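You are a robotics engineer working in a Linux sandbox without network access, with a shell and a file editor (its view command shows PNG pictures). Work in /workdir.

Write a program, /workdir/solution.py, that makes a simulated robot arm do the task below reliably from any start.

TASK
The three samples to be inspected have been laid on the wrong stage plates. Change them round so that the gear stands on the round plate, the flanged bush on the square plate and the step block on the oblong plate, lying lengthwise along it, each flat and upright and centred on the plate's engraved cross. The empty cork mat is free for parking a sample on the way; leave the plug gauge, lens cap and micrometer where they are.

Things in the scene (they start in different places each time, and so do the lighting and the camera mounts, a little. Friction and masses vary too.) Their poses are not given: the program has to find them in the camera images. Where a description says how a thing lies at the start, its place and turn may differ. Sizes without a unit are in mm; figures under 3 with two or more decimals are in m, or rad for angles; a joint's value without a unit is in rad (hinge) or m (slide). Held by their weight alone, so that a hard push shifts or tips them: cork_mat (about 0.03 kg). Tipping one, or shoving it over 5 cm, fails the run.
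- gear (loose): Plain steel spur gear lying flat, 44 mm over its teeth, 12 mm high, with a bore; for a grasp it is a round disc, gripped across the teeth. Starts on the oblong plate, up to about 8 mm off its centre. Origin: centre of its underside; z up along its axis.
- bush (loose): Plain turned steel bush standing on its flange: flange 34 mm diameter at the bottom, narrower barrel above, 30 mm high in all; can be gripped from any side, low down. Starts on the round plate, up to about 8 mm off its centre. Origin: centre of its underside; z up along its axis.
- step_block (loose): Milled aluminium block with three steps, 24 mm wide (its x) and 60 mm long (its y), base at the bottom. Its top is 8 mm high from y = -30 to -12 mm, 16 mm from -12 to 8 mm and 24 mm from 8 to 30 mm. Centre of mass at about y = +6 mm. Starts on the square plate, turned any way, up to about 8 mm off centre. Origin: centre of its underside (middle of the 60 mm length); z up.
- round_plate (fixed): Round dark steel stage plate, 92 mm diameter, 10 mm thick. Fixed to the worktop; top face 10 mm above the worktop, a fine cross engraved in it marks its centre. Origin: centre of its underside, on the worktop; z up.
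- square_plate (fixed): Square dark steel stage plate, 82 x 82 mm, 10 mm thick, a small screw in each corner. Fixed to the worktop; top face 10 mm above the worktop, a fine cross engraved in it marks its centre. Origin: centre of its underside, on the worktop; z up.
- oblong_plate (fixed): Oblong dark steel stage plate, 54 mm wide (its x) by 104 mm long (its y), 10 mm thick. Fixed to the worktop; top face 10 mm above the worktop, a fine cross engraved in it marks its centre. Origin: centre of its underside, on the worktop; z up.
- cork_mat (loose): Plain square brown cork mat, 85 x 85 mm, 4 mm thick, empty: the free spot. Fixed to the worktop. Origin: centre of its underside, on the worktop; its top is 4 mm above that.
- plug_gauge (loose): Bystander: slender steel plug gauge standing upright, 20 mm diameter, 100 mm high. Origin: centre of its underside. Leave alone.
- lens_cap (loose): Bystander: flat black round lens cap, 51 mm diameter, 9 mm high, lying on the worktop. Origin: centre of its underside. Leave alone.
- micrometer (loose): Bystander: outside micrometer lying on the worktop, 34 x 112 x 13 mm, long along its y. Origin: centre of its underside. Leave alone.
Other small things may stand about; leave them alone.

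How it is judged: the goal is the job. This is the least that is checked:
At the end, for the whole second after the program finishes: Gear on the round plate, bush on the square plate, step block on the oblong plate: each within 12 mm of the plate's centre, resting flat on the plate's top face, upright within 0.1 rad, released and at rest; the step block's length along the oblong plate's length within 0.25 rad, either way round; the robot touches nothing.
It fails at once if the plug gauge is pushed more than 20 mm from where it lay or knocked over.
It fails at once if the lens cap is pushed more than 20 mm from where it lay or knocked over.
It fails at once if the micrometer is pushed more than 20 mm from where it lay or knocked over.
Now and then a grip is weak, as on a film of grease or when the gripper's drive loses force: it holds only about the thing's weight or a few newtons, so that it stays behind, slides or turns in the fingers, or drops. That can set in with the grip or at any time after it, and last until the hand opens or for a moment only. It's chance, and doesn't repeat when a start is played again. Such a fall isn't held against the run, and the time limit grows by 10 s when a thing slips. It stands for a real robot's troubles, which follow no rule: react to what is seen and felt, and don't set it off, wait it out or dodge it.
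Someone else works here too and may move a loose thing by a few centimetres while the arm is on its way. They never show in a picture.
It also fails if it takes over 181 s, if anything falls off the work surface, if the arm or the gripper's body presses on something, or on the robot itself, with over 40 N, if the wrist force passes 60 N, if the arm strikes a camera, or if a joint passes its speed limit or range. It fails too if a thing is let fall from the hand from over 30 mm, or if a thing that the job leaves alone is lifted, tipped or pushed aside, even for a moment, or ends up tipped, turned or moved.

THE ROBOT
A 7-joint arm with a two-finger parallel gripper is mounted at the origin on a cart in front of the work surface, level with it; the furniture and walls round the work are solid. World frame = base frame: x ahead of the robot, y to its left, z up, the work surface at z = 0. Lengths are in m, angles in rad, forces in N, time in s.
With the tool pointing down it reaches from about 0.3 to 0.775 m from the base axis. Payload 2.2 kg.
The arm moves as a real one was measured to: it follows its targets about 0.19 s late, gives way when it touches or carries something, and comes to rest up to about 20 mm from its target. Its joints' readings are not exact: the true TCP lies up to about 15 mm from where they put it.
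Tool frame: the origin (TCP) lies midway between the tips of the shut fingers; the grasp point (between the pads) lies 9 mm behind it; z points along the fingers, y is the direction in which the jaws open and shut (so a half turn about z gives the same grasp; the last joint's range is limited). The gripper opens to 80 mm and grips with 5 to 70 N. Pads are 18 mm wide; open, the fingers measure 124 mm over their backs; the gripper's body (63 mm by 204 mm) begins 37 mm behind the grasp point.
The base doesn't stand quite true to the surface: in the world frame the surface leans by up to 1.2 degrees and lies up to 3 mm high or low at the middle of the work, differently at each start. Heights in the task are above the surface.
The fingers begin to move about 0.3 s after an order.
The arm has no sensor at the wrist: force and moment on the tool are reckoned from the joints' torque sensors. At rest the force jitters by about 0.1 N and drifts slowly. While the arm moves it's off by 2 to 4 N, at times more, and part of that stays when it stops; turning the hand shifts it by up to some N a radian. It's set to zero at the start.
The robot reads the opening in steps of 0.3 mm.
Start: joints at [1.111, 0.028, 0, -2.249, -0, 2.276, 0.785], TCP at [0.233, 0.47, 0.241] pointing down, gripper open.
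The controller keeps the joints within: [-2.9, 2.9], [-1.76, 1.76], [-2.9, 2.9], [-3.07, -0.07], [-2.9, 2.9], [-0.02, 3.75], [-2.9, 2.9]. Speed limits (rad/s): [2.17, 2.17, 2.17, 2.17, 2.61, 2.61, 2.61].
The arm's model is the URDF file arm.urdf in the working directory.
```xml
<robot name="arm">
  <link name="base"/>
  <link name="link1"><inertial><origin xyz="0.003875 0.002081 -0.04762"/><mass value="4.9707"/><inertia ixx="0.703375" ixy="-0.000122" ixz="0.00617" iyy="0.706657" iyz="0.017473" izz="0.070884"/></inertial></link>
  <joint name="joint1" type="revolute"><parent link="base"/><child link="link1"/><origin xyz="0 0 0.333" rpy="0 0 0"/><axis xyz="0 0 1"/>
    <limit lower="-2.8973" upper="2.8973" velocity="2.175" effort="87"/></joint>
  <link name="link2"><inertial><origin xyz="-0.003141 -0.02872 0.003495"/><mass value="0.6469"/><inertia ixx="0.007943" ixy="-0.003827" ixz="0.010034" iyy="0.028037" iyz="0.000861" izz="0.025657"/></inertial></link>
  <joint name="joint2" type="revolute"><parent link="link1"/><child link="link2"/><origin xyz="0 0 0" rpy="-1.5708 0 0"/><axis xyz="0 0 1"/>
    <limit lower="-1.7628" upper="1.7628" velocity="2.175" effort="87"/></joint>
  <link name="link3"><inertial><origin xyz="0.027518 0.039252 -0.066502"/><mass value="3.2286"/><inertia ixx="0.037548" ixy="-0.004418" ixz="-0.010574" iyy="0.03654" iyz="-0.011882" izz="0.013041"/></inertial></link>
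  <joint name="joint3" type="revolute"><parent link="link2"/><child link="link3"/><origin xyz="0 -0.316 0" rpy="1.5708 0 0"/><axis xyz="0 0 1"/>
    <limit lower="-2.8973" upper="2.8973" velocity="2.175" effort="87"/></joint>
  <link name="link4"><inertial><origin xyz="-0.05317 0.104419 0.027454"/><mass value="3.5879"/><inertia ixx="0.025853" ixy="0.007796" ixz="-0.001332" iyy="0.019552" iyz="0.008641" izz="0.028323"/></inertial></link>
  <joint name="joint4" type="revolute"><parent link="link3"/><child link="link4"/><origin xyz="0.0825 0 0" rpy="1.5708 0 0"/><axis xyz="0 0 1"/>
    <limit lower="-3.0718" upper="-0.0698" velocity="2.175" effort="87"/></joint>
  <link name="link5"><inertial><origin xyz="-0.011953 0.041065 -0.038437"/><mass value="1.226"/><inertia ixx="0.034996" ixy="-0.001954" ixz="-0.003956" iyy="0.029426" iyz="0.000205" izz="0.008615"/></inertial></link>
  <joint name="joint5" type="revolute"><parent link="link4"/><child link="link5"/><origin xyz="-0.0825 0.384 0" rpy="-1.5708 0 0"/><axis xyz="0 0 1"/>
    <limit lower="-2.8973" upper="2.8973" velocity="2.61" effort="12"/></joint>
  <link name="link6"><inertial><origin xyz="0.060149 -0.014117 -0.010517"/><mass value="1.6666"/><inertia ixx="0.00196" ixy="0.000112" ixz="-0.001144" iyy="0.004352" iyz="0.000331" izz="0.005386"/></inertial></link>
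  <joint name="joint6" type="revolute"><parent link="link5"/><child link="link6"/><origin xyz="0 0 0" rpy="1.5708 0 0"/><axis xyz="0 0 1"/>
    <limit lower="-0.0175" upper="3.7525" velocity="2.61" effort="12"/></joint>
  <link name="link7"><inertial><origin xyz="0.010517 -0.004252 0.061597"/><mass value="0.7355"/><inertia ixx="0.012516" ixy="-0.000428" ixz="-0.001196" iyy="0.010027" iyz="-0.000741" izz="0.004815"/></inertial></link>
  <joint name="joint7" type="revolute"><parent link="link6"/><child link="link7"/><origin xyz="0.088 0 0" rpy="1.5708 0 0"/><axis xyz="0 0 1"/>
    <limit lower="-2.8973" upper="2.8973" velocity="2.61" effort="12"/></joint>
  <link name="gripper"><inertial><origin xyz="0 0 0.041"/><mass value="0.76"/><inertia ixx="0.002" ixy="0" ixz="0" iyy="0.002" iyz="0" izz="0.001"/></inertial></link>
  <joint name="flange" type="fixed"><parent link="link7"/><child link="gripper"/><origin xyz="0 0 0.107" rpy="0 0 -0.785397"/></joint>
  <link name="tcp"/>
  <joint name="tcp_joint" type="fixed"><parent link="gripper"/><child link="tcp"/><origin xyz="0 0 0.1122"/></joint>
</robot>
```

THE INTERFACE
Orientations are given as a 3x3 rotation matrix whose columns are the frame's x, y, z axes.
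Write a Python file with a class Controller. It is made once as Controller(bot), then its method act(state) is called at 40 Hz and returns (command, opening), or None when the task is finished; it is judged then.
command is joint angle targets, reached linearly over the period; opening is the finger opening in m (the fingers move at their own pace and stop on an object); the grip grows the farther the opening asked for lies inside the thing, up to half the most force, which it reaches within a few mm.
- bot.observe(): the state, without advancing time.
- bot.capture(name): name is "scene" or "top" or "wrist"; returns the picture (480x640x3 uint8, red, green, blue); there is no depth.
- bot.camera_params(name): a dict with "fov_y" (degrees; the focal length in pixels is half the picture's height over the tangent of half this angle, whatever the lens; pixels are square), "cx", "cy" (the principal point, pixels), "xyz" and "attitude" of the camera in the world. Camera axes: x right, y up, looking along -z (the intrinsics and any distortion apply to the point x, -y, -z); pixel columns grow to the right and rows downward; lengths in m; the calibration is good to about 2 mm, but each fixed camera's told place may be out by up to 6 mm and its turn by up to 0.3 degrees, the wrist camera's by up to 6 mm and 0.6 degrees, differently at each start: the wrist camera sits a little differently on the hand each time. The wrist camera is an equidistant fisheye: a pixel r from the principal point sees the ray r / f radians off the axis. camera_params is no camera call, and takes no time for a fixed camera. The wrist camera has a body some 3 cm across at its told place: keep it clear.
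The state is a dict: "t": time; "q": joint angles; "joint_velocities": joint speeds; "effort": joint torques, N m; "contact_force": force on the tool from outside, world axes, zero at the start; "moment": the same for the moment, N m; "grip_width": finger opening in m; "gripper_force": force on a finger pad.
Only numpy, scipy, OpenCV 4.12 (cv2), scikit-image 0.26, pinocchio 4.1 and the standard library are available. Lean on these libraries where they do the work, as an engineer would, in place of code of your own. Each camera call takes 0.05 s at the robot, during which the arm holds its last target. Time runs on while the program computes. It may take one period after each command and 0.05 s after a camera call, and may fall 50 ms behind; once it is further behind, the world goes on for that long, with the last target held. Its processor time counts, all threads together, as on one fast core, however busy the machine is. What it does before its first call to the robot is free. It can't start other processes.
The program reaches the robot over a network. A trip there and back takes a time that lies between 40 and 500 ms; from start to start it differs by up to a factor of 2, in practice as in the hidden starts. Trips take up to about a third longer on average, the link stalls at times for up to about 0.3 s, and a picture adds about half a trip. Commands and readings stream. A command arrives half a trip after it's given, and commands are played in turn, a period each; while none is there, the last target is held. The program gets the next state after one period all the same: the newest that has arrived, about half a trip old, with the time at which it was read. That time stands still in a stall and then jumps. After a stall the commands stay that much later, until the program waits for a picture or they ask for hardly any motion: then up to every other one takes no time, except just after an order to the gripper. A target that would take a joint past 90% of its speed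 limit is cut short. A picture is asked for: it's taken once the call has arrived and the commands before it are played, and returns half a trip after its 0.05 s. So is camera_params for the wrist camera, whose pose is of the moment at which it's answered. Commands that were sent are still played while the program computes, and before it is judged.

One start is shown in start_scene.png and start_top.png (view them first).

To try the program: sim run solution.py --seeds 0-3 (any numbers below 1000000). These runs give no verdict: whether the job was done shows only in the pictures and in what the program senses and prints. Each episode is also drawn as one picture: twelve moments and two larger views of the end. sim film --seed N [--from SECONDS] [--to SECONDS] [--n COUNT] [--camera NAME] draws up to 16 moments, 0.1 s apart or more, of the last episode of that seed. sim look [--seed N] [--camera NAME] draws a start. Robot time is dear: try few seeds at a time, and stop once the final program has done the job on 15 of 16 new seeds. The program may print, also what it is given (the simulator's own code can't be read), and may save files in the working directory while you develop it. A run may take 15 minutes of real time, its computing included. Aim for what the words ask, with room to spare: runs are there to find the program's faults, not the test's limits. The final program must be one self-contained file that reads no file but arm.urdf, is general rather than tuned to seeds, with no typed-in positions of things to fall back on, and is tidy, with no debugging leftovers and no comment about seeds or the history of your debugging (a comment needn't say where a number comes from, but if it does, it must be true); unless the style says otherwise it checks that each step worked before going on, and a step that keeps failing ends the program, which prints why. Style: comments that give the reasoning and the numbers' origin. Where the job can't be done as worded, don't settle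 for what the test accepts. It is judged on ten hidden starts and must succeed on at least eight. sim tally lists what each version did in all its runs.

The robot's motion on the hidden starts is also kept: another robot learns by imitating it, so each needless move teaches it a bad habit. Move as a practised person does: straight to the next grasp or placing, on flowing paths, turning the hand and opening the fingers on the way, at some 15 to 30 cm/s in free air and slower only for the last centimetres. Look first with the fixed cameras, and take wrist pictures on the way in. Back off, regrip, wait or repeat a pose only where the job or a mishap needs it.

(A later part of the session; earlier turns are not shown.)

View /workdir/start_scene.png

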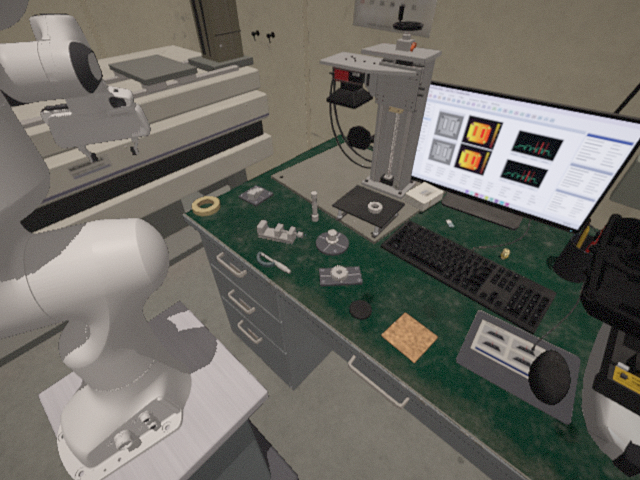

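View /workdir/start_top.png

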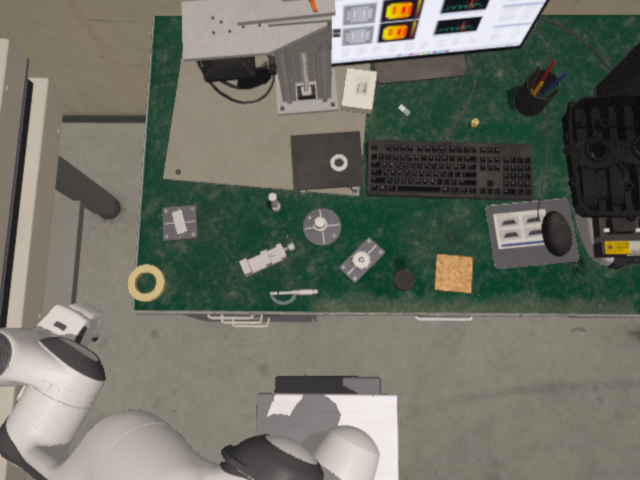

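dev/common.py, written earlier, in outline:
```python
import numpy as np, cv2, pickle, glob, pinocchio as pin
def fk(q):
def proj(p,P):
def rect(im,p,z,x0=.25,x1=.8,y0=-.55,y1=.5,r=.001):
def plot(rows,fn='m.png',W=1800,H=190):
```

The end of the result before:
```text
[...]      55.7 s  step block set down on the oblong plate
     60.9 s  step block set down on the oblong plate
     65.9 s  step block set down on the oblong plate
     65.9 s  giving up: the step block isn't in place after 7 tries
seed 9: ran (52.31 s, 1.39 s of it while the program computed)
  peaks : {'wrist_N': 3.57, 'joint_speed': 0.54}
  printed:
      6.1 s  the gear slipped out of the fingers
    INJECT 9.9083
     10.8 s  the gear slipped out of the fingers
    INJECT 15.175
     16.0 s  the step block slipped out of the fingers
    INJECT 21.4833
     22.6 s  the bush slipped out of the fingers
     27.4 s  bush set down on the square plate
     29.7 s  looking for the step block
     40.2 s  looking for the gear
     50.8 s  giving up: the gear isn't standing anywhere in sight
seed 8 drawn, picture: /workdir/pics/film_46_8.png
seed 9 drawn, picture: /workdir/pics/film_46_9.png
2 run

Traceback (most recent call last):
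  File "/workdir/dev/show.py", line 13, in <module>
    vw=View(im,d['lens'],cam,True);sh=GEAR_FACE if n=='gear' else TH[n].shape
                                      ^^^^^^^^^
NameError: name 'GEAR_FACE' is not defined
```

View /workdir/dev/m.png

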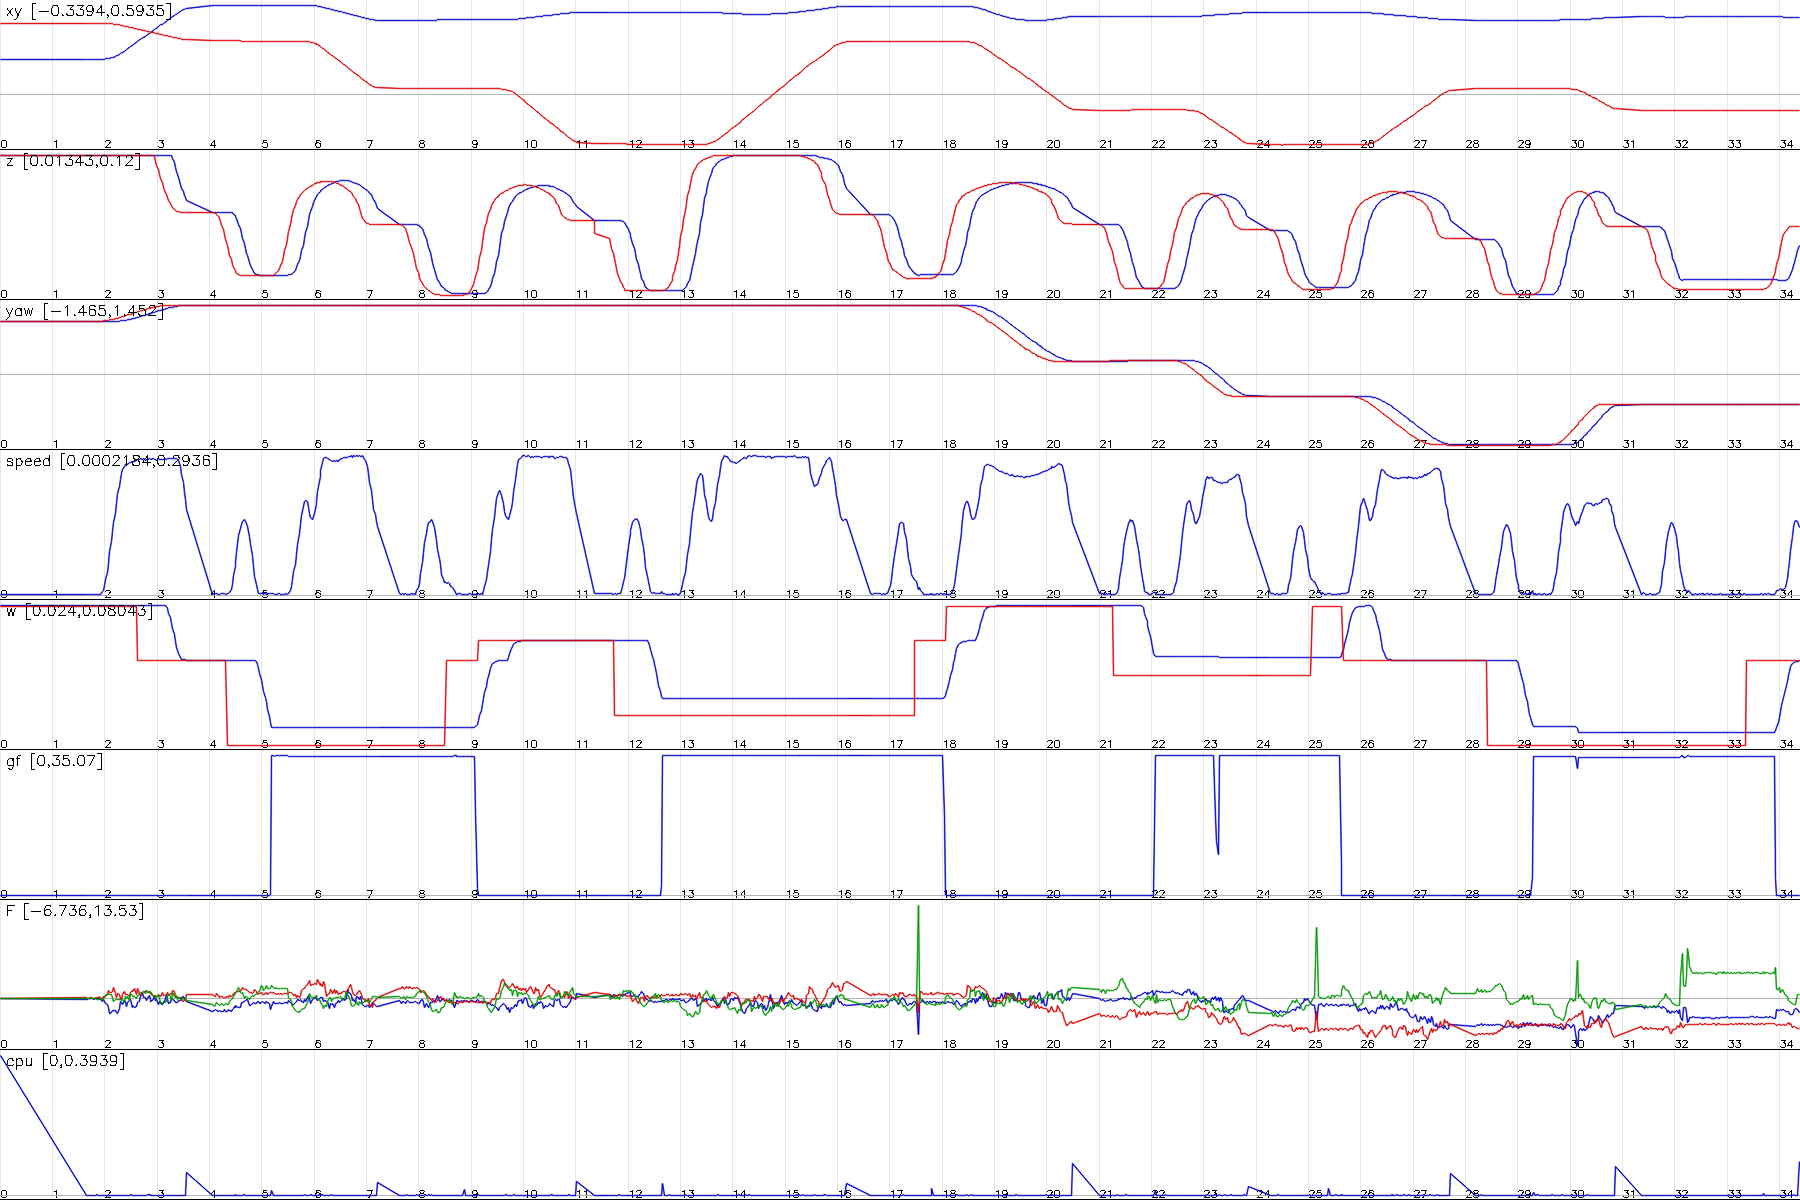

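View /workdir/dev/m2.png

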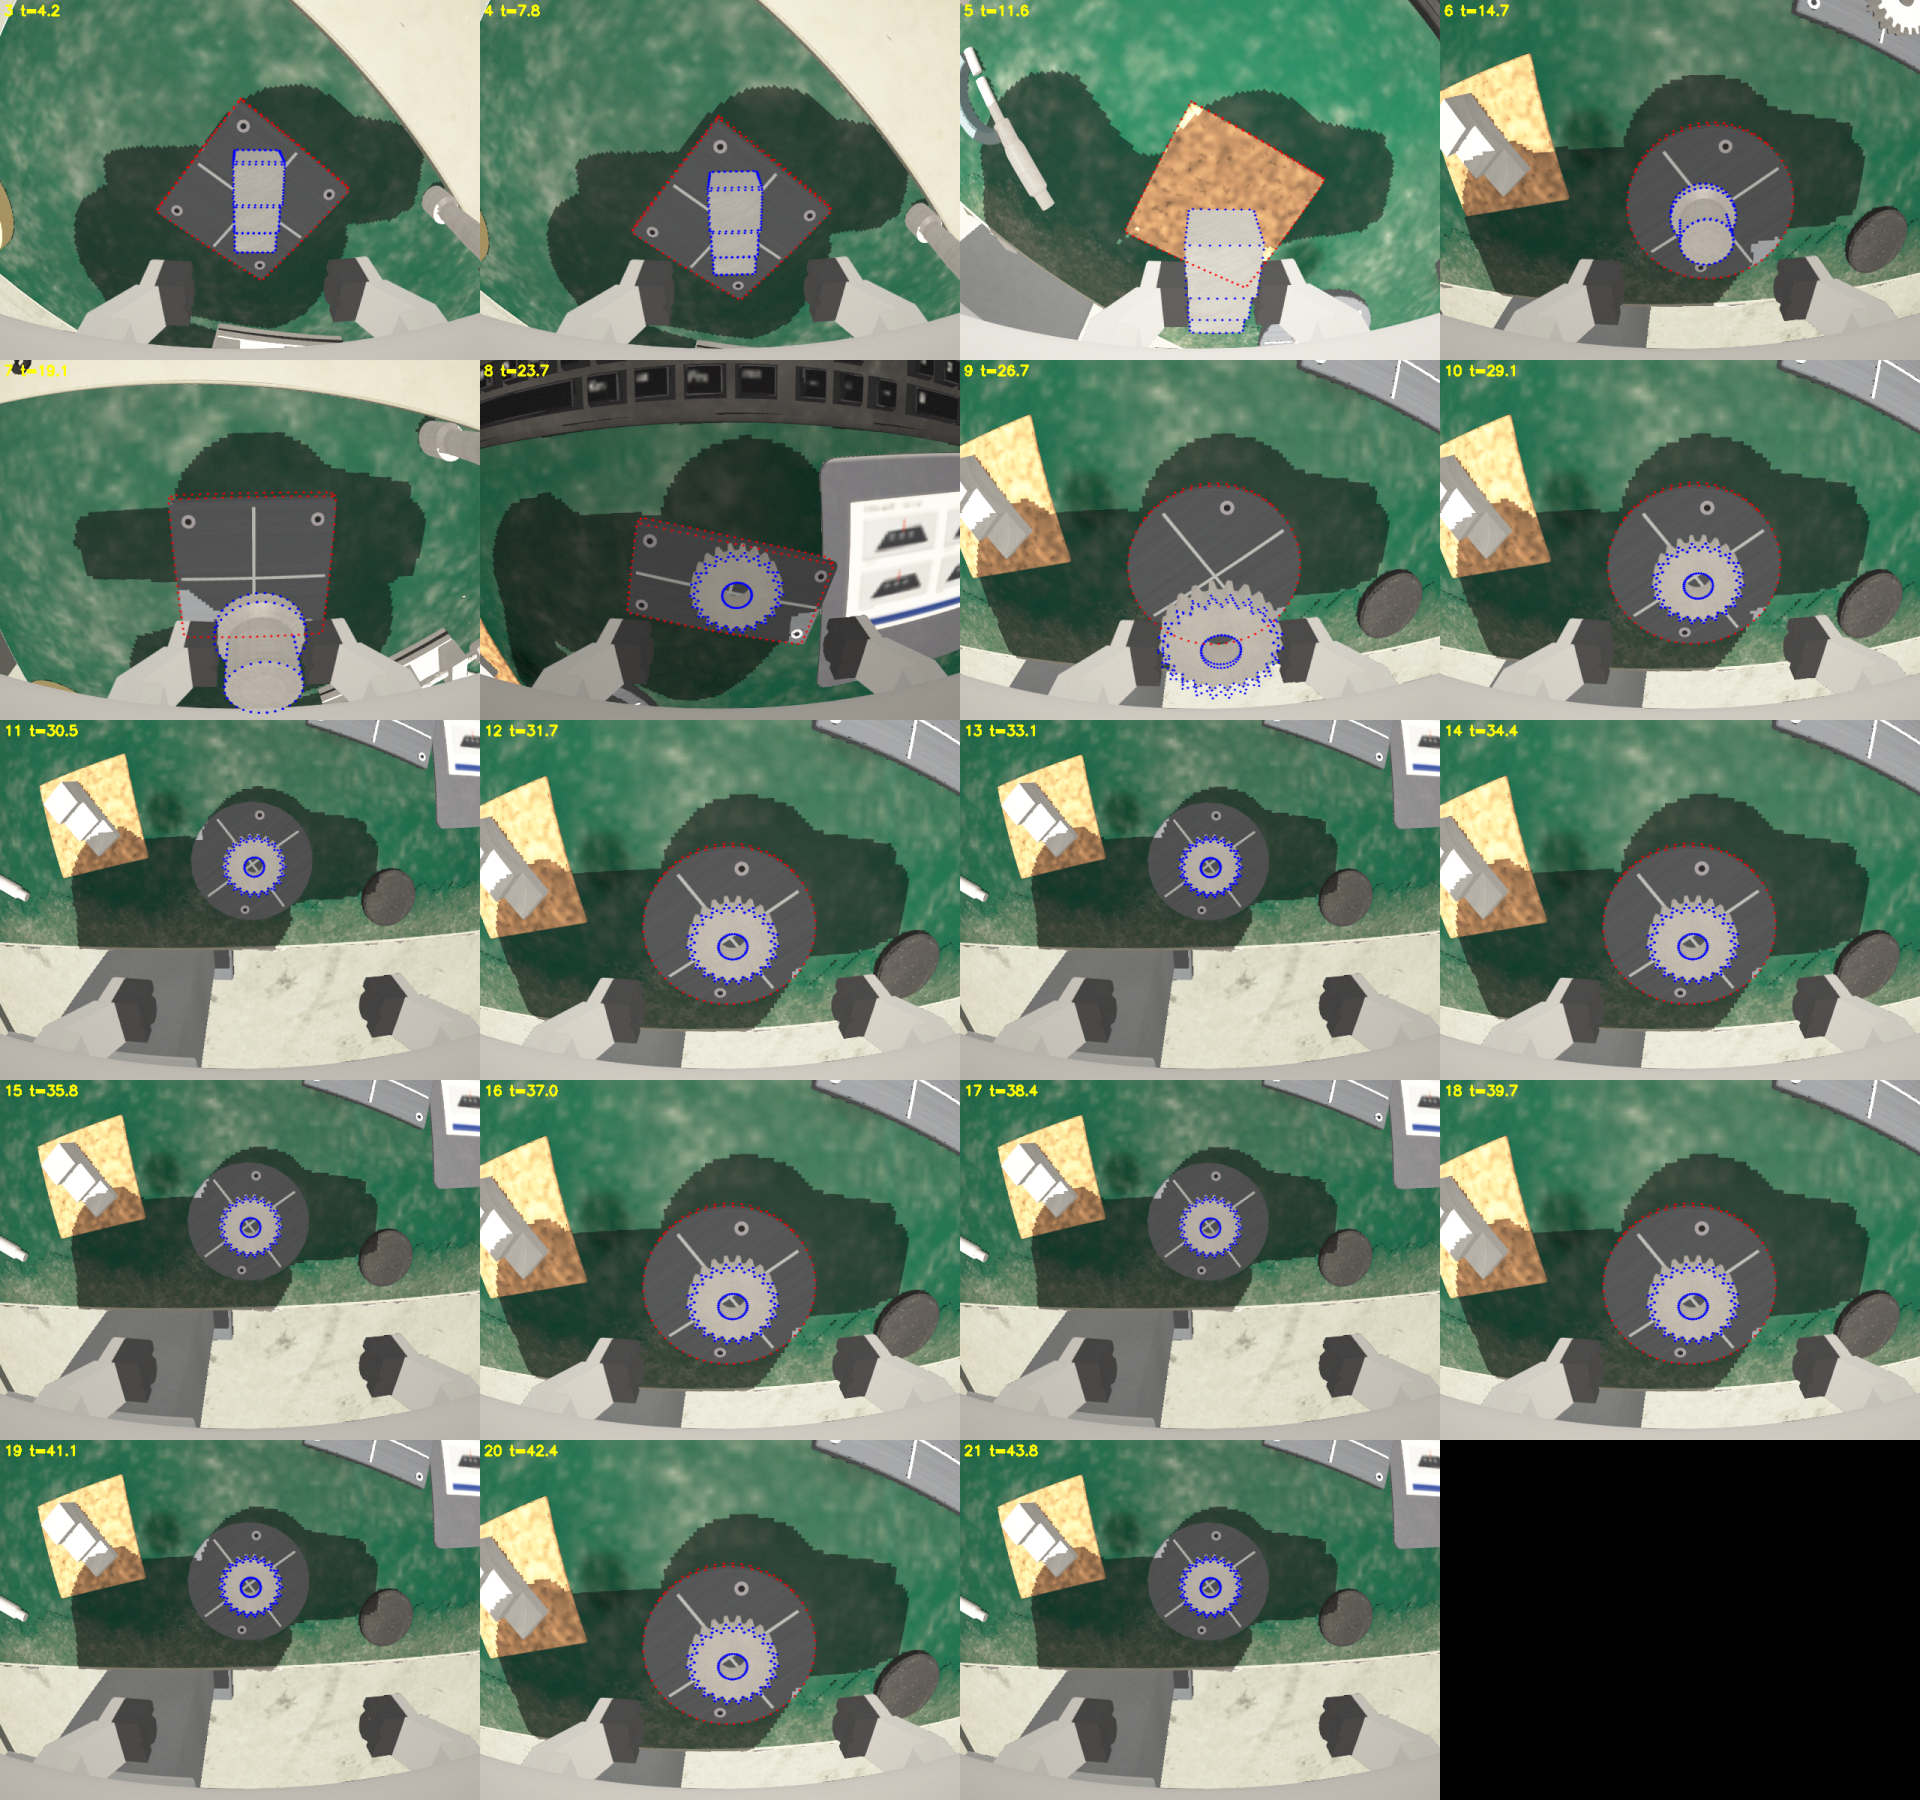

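```bash
cd /workdir/dev; sed -i 's/GEAR_FACE/GEAR_TEETH/' show.py; python show.py 7 | tail -4; python show.py 8; cp m2.png m8.png; python show.py 9
```

View /workdir/dev/m8.png

View /workdir/dev/m2.png

```text
9 wrist 28.1 err [-1.2  0.  -0.5] 0.001 0.004  | cork mat 0.94 [492.9  46.7   8.2] tilt 0.03 | bush 0.69 [494.   35.7  12.4] tilt 0.00 | bush 0.96 [494.1  35.7  12.6] tilt 0.04
10 wrist 31.3 err [-0.  -0.1  0.1] -0.002 0.0  | bush 0.56 [ 1.9  0.7 -1.8] tilt 0.05 | bush 0.55 [-0.3  1.  -7.2] tilt 0.05 | square plate 0.92 [ 514.6 -106.9    6.2] tilt 0.02
11 wrist 34.8 err [-0.4  0.1 -0.4] 0.0 0.001  | square plate 0.94 [ 514.5 -106.8    6.1] tilt 0.02 | bush 0.81 [ 514.4 -107.7   17.4] tilt 0.00
12 top 35.1 err [-0.4  0.1 -0.4] 0.0 0.001 
3 wrist 5.4 err [-0.1 -0.  -0.4] -0.0 0.001  | square plate 0.98 [ 404.3 -166.3    6.1] tilt 0.01 | step block 0.91 [ 407.5 -166.    17.4] tilt 0.00
4 wrist 11.2 err [ 0.1 -0.  -0.1] -0.0 0.0  | round plate 0.98 [526.2 -67.7   5.6] tilt 0.01 | bush 0.98 [530.6 -63.8  16.9] tilt 0.00
5 wrist 14.2 err [ 1.  -0.5  1.9] -0.001 0.003 
6 wrist 15.4 err [-0.1  0.1  0.4] -0.001 0.001  | square plate 0.99 [ 403.6 -165.4    6.1] tilt 0.02 | bush 0.89 [ 421.5 -180.6   17.1] tilt 0.00
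7 wrist 17.9 err [-0.   0.1  0.9] 0.0 0.002  | bush 0.92 [-0.4  0.1 -0.8] tilt 0.01 | square plate 0.98 [ 403.7 -165.3    6.2] tilt 0.02
8 wrist 21.2 err [ 0.4 -0.1 -0.2] -0.0 0.0  | oblong plate 0.88 [ 528.9 -345.6    7. ] tilt 0.01 | gear 0.97 [ 533.1 -348.5   19.3] tilt 0.00
9 wrist 24.5 err [ 0.1 -0.1 -0.1] -0.0 0.0  | oblong plate 0.91 [ 529.  -345.6    7. ] tilt 0.01 | gear 0.94 [ 531.9 -344.3   19.1] tilt 0.00
10 wrist 28.0 err [ 0.8 -0.1  1.9] 0.0 0.003 
11 wrist 29.1 err [-0.1 -0.   0.7] 0.0 0.001  | round plate 0.97 [526.2 -67.7   5.6] tilt 0.01 | gear 0.17 [513.7 -90.8  12.4] tilt 0.00 | gear 0.21 [508.  -85.4   9.5] tilt 0.36
12 wrist 30.5 err [-0.2  0.1  0.2] -0.0 0.001  | gear 0.92 [ 554.3 -165.4   10.4] tilt 0.00
13 wrist 32.0 err [ 0.2 -0.  -0. ] 0.002 0.0  | gear 0.83 [ 551.4 -166.3    7.6] tilt 0.00
14 wrist 35.0 err [-0.   0.2  0.1] 0.0 0.0  | gear 0.98 [ 0.2 -0.1 -1.3] tilt 0.01 | round plate 0.94 [526.1 -67.1   5.7] tilt 0.01
15 wrist 38.6 err [ 0.1  0.  -0.1] -0.0 0.0  | step block 0.35 [472.2  95.6   1.3] tilt 0.00 | step block 0.39 [473.8  98.2   5.8] tilt 0.16
16 wrist 40.1 err [-0.3 -0.   0.2] -0.0 0.001  | step block 0.42 [608.8  90.4   4.6] tilt 0.00 | step block 0.69 [615.1  80.   -5. ] tilt 0.48
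17 wrist 41.9 err [ 2.8 -9.4 18.2] -0.019 0.012  | step block 0.64 [603.1  88.6  12.2] tilt 0.00 | step block 0.68 [607.3  88.8  10.4] tilt 0.08
18 wrist 44.7 err [-1.7 -3.7 -2.9] 0.015 0.005  | step block 0.73 [606.5  92.4   9.8] tilt 0.00 | step block 0.69 [606.7  91.2   9.9] tilt 0.09
19 wrist 50.2 err [-1.2 -1.8 -0.8] -0.004 0.008  | step block 0.75 [601.8  89.3  12.5] tilt 0.00 | step block 0.77 [602.3  89.3  11.5] tilt 0.03
20 wrist 54.4 err [-2.  -0.1 -2.3] 0.002 0.009  | step block 0.49 [-9.5  0.3 -8.8] tilt 0.08 | step block 0.61 [-11.9  -0.   10.1] tilt 1.04 | oblong plate 0.95 [ 530.9 -345.4    7.2] tilt 0.01
21 wrist 57.0 err [-1.6 -0.  -0.5] 0.002 0.008  | oblong plate 0.99 [ 531.1 -345.4    7.4] tilt 0.02 | step block 0.63 [ 530.1 -341.1   24.6] tilt 0.00 | step block 0.66 [ 530.5 -341.1   24. ] tilt 0.05
22 wrist 59.6 err [-1.7  0.3 -2.2] 0.003 0.008  | step block 0.61 [ -9.4  -0.5 -11.5] tilt 0.05 | step block 0.66 [-12.8  -1.1   7.7] tilt 1.02 | oblong plate 0.95 [ 530.8 -345.4    7.2] tilt 0.01
23 wrist 62.1 err [-1.5  0.  -0.3] 0.002 0.007  | oblong plate 0.99 [ 531.1 -345.4    7.5] tilt 0.02 | step block 0.66 [ 527.6 -341.2   24.6] tilt 0.00 | step block 0.66 [ 528.3 -341.6   23.3] tilt 0.06
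24 wrist 64.7 err [-1.9  0.3 -2.1] 0.001 0.008  | step block 0.42 [ -7.6   0.1 -11.8] tilt 0.11 | step block 0.59 [-11.8  -1.5  -4.2] tilt 0.70 | oblong plate 0.94 [ 530.8 -345.4    7.1] tilt 0.01
3 wrist 4.2 err [0.2 0.2 0. ] -0.0 0.001  | oblong plate 0.99 [523.3 349.5   3. ] tilt 0.02 | gear 0.95 [526.9 348.5  15.3] tilt 0.00
4 wrist 7.7 err [ 0.2  0.2 -0.1] 0.0 0.0  | oblong plate 0.98 [522.9 349.5   3.1] tilt 0.02 | gear 0.90 [525.9 349.   15.2] tilt 0.00
5 wrist 13.0 err [-0.8  0.2 -0.5] -0.001 0.003  | square plate 0.95 [ 412.8 -193.2    7.3] tilt 0.01 | step block 0.89 [ 410.1 -191.9   18.7] tilt 0.00
6 wrist 19.3 err [-0.6  0.4 -0.5] -0.0 0.004  | round plate 0.92 [ 543.  -346.1    8.4] tilt 0.01 | bush 0.82 [ 550.2 -337.1   18.1] tilt 0.00
7 wrist 22.6 err [-0.1  0.1  1.3] 0.0 0.001 
8 wrist 23.6 err [-0.2  0.   1.2] 0.0 0.001  | square plate 0.94 [ 412.6 -193.1    7.4] tilt 0.01 | bush 0.91 [ 425.1 -192.    17.2] tilt 0.00
9 wrist 26.1 err [-0.7  0.3  0.6] -0.0 0.002  | bush 0.99 [-0.3 -0.1 -0.1] tilt 0.03 | square plate 0.97 [ 412.7 -193.1    7.4] tilt 0.01
10 wrist 29.7 err [-0.3  0.1 -0.4] 0.001 0.001  | cork mat 0.84 [471.9  13.9   5. ] tilt 0.01 | step block 0.37 [498.4  27.4  -1.5] tilt 0.00 | step block 0.43 [497.4  29.5   0.1] tilt 0.33
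11 wrist 31.2 err [-0.5 -0.  -0. ] -0.0 0.001  | step block 0.35 [492.9  -6.7   0.8] tilt 0.00 | step block 0.43 [492.2  -6.2   3.8] tilt 0.21
12 top 34.1 err [ 0.1  0.4 -0.1] 0.001 0.0 
13 wrist 37.0 err [-0.  -0.1 -0.2] -0.001 0.001  | step block 0.43 [412.1  17.6  13.3] tilt 0.00 | step block 0.47 [413.   17.4  18.1] tilt 0.08
14 wrist 38.7 err [ 0.4  0.  -0.3] 0.001 0.0  | step block 0.36 [505.3   9.7  -1.7] tilt 0.00 | step block 0.62 [505.2   7.2  -4.3] tilt 0.23
15 wrist 40.2 err [ 0.2 -0.  -0. ] -0.0 0.0  | cork mat 0.67 [471.   12.9   4. ] tilt 0.01 | gear 0.23 [446.3  34.1   5.7] tilt 0.00 | gear 0.31 [446.   28.4   6.5] tilt 0.37
16 wrist 41.7 err [-0.3  0.   0.2] -0.0 0.0  | gear 0.28 [457.9 -13.8   4.4] tilt 0.00 | gear 0.29 [457.8 -14.2   4.3] tilt 0.13
17 top 44.5 err [ 0.1  0.4 -0.1] 0.0 0.0 
18 wrist 47.2 err [-0.  -0.2 -0.3] -0.001 0.001  | gear 0.32 [498.3   4.5   4.7] tilt 0.00 | gear 0.27 [498.    0.1   5.2] tilt 0.39
19 wrist 48.9 err [ 0.4  0.  -0.3] 0.001 0.0  | gear 0.24 [448.6  36.8   6.5] tilt 0.00 | gear 0.22 [450.2  26.2   6.2] tilt 0.41
20 wrist 50.8 err [0.3 0.3 0.1] 0.001 0.001  | gear 0.21 [412.2 423.3  17.5] tilt 0.00 | gear 0.27 [409.6 425.5  19.1] tilt 0.39
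```

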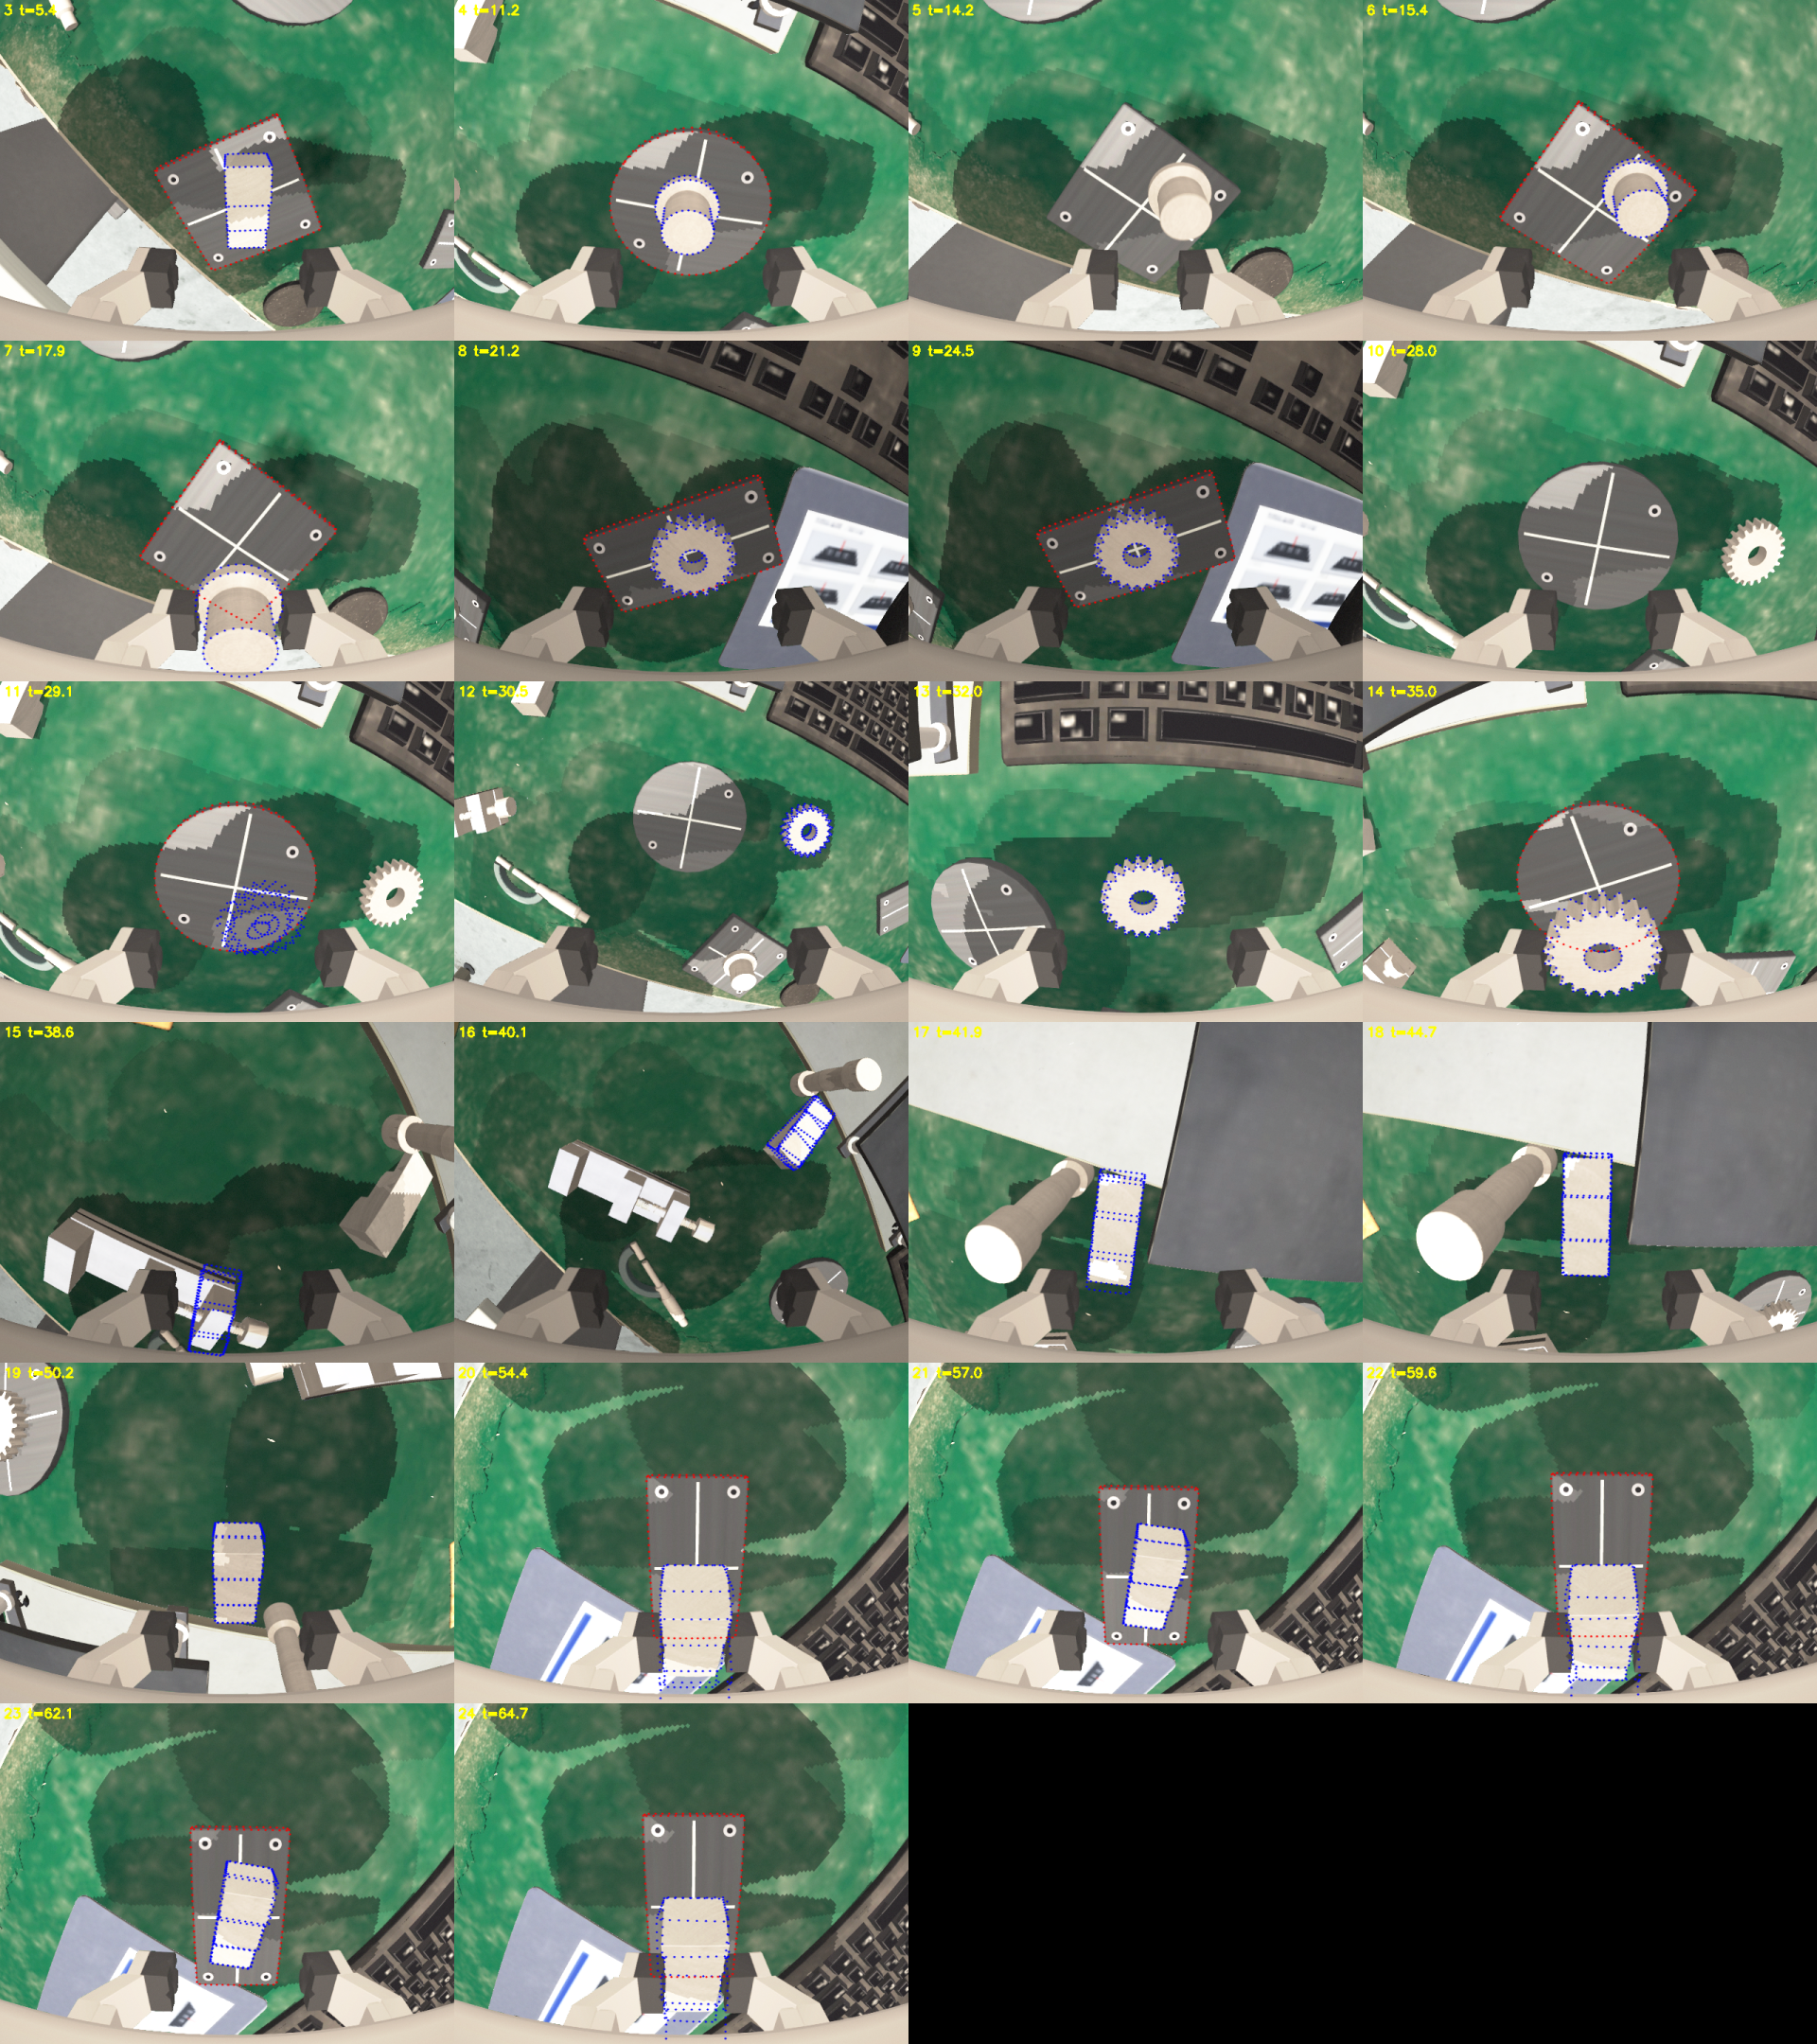

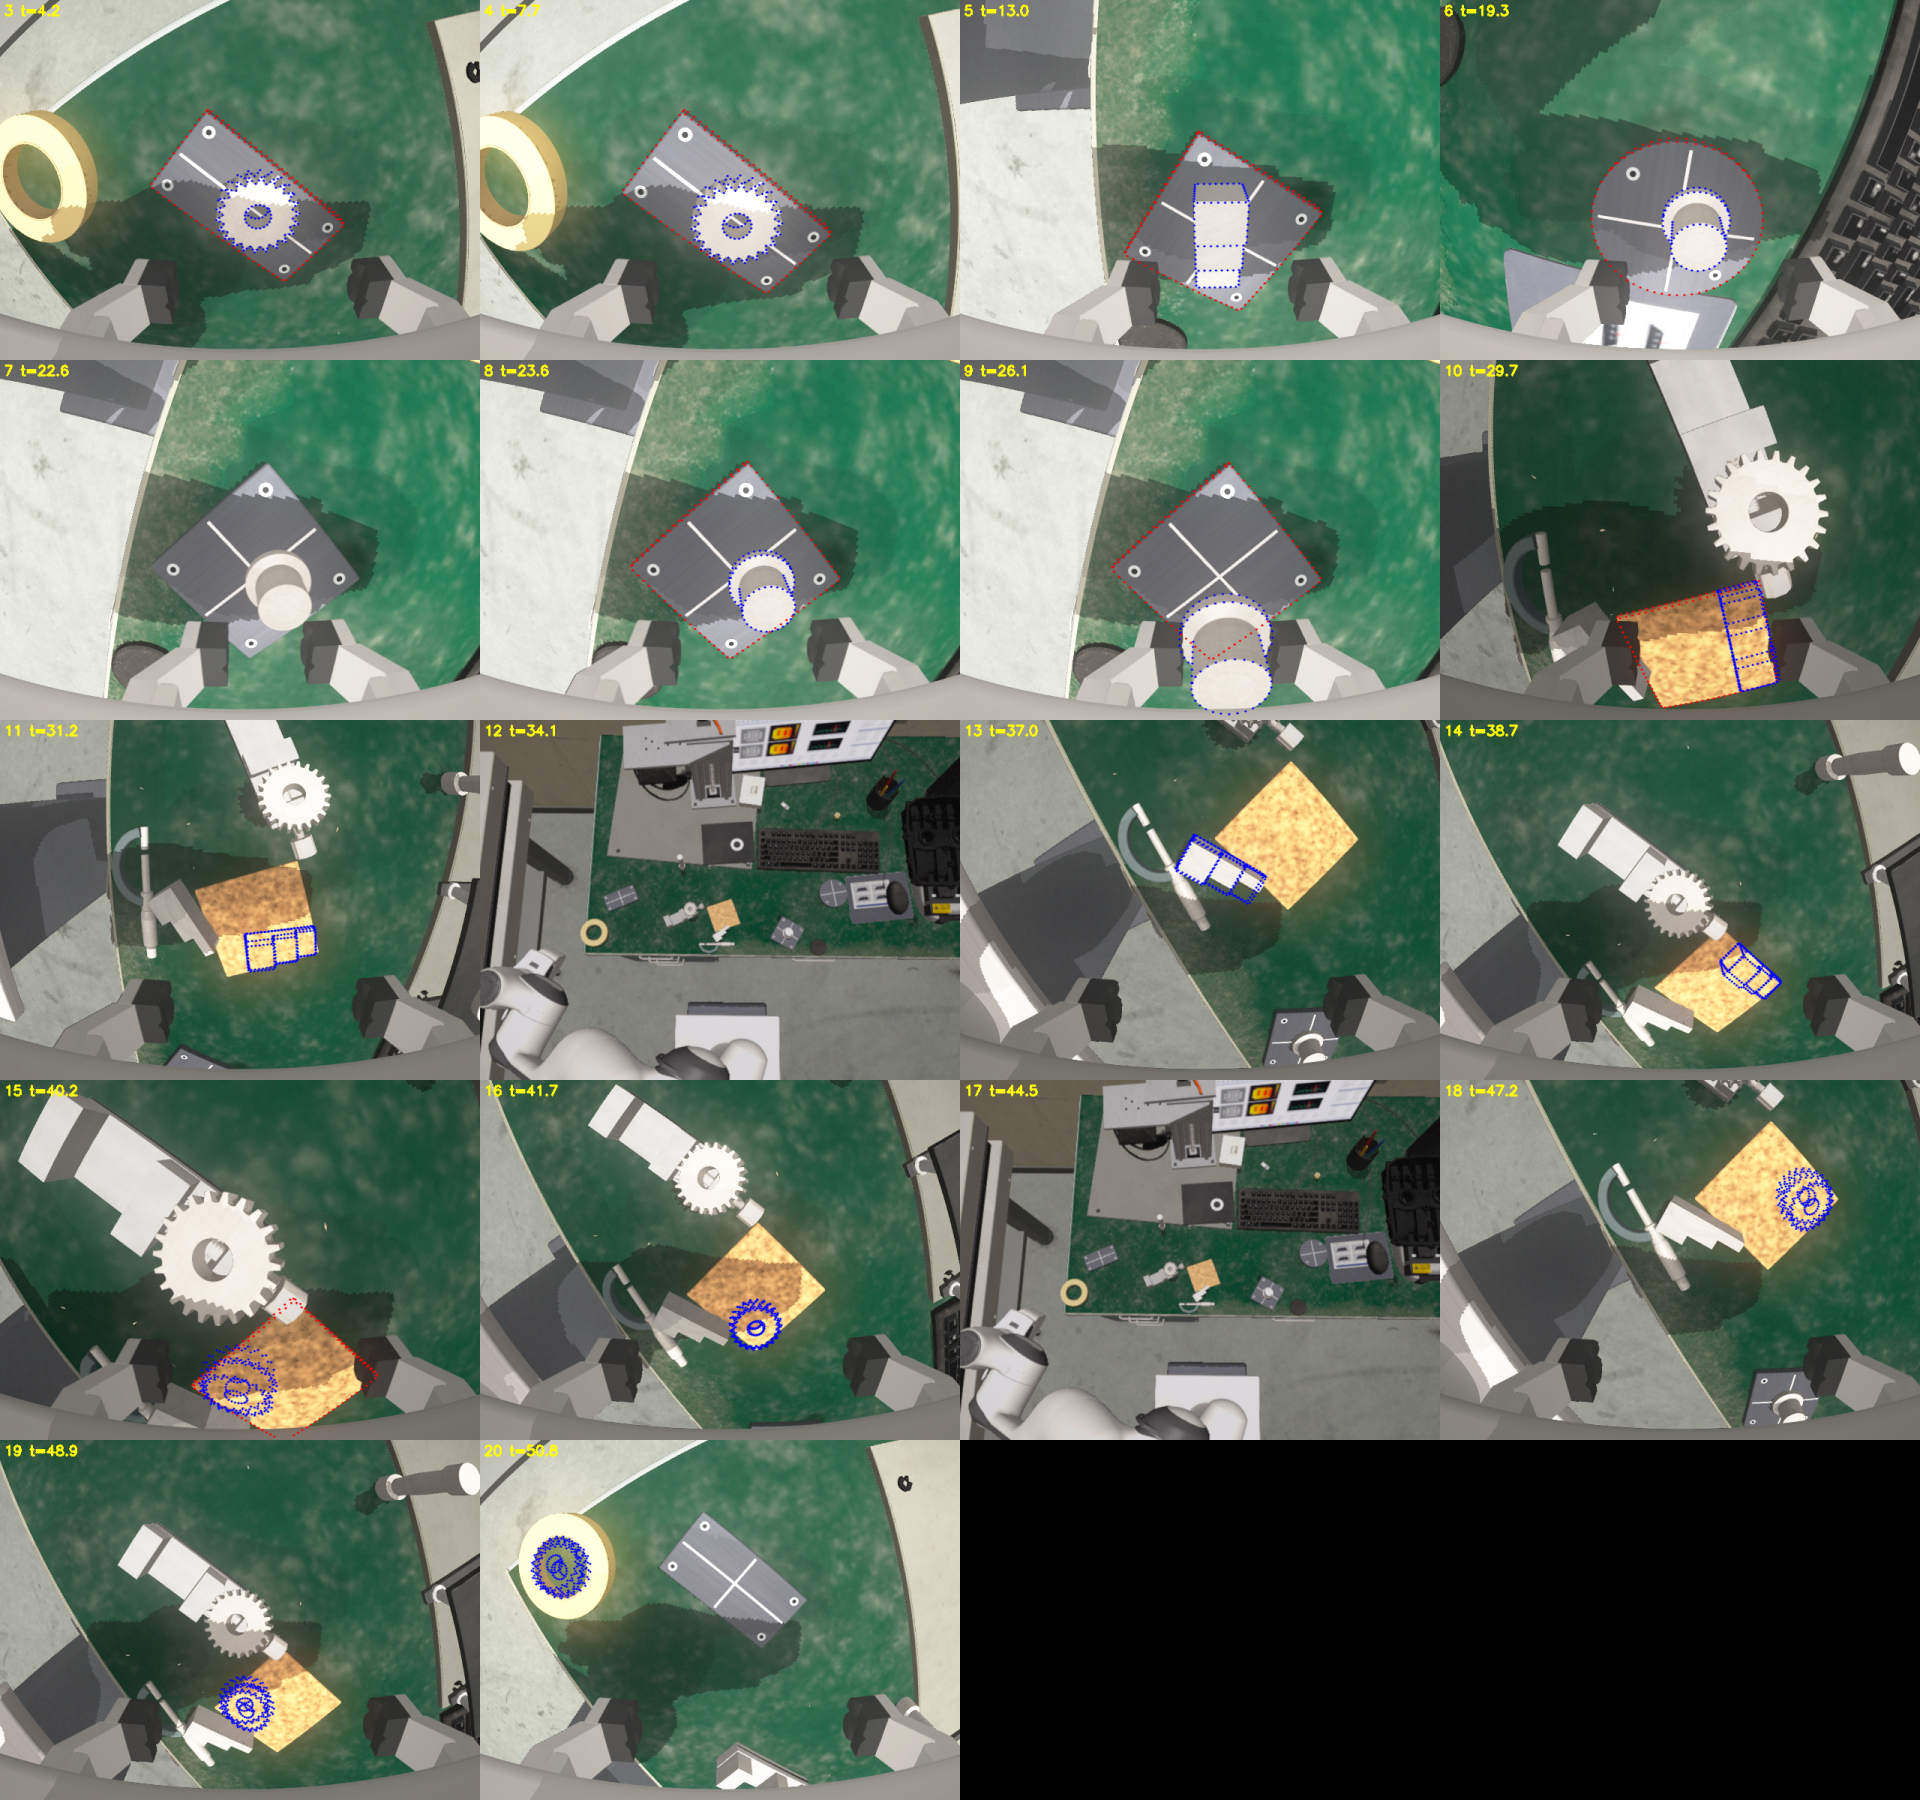

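```bash
cd /workdir/dev; python show.py 7 >/dev/null; python - <<'E'
from common import *
d=pickle.load(open('run7.pkl','rb'));a=d['pics'][10]['im'];b=cv2.imread('m2.png')[360:720,1440:1920,::-1]
cv2.imwrite('m.png',np.hstack([cv2.resize(a[240:,200:460],None,fx=3,fy=3),cv2.resize(b[180:,150:345],None,fx=4,fy=4)])[...,::-1])
E
cd ..; grep -n "" solution.py | sed -n '/the arm$/,$p' | head -5; wc -l solution.py
```

View /workdir/dev/m.png

```text
668:# ---------------------------------------------------------------- the arm
669:
670:TICK = 0.025
671:TURN_LENGTH = 0.18      # a radian of turn counts as this much travel: 1.6 rad/s at full speed
672:METRIC = np.array([1, 1, 1, TURN_LENGTH])
1320 solution.py
```

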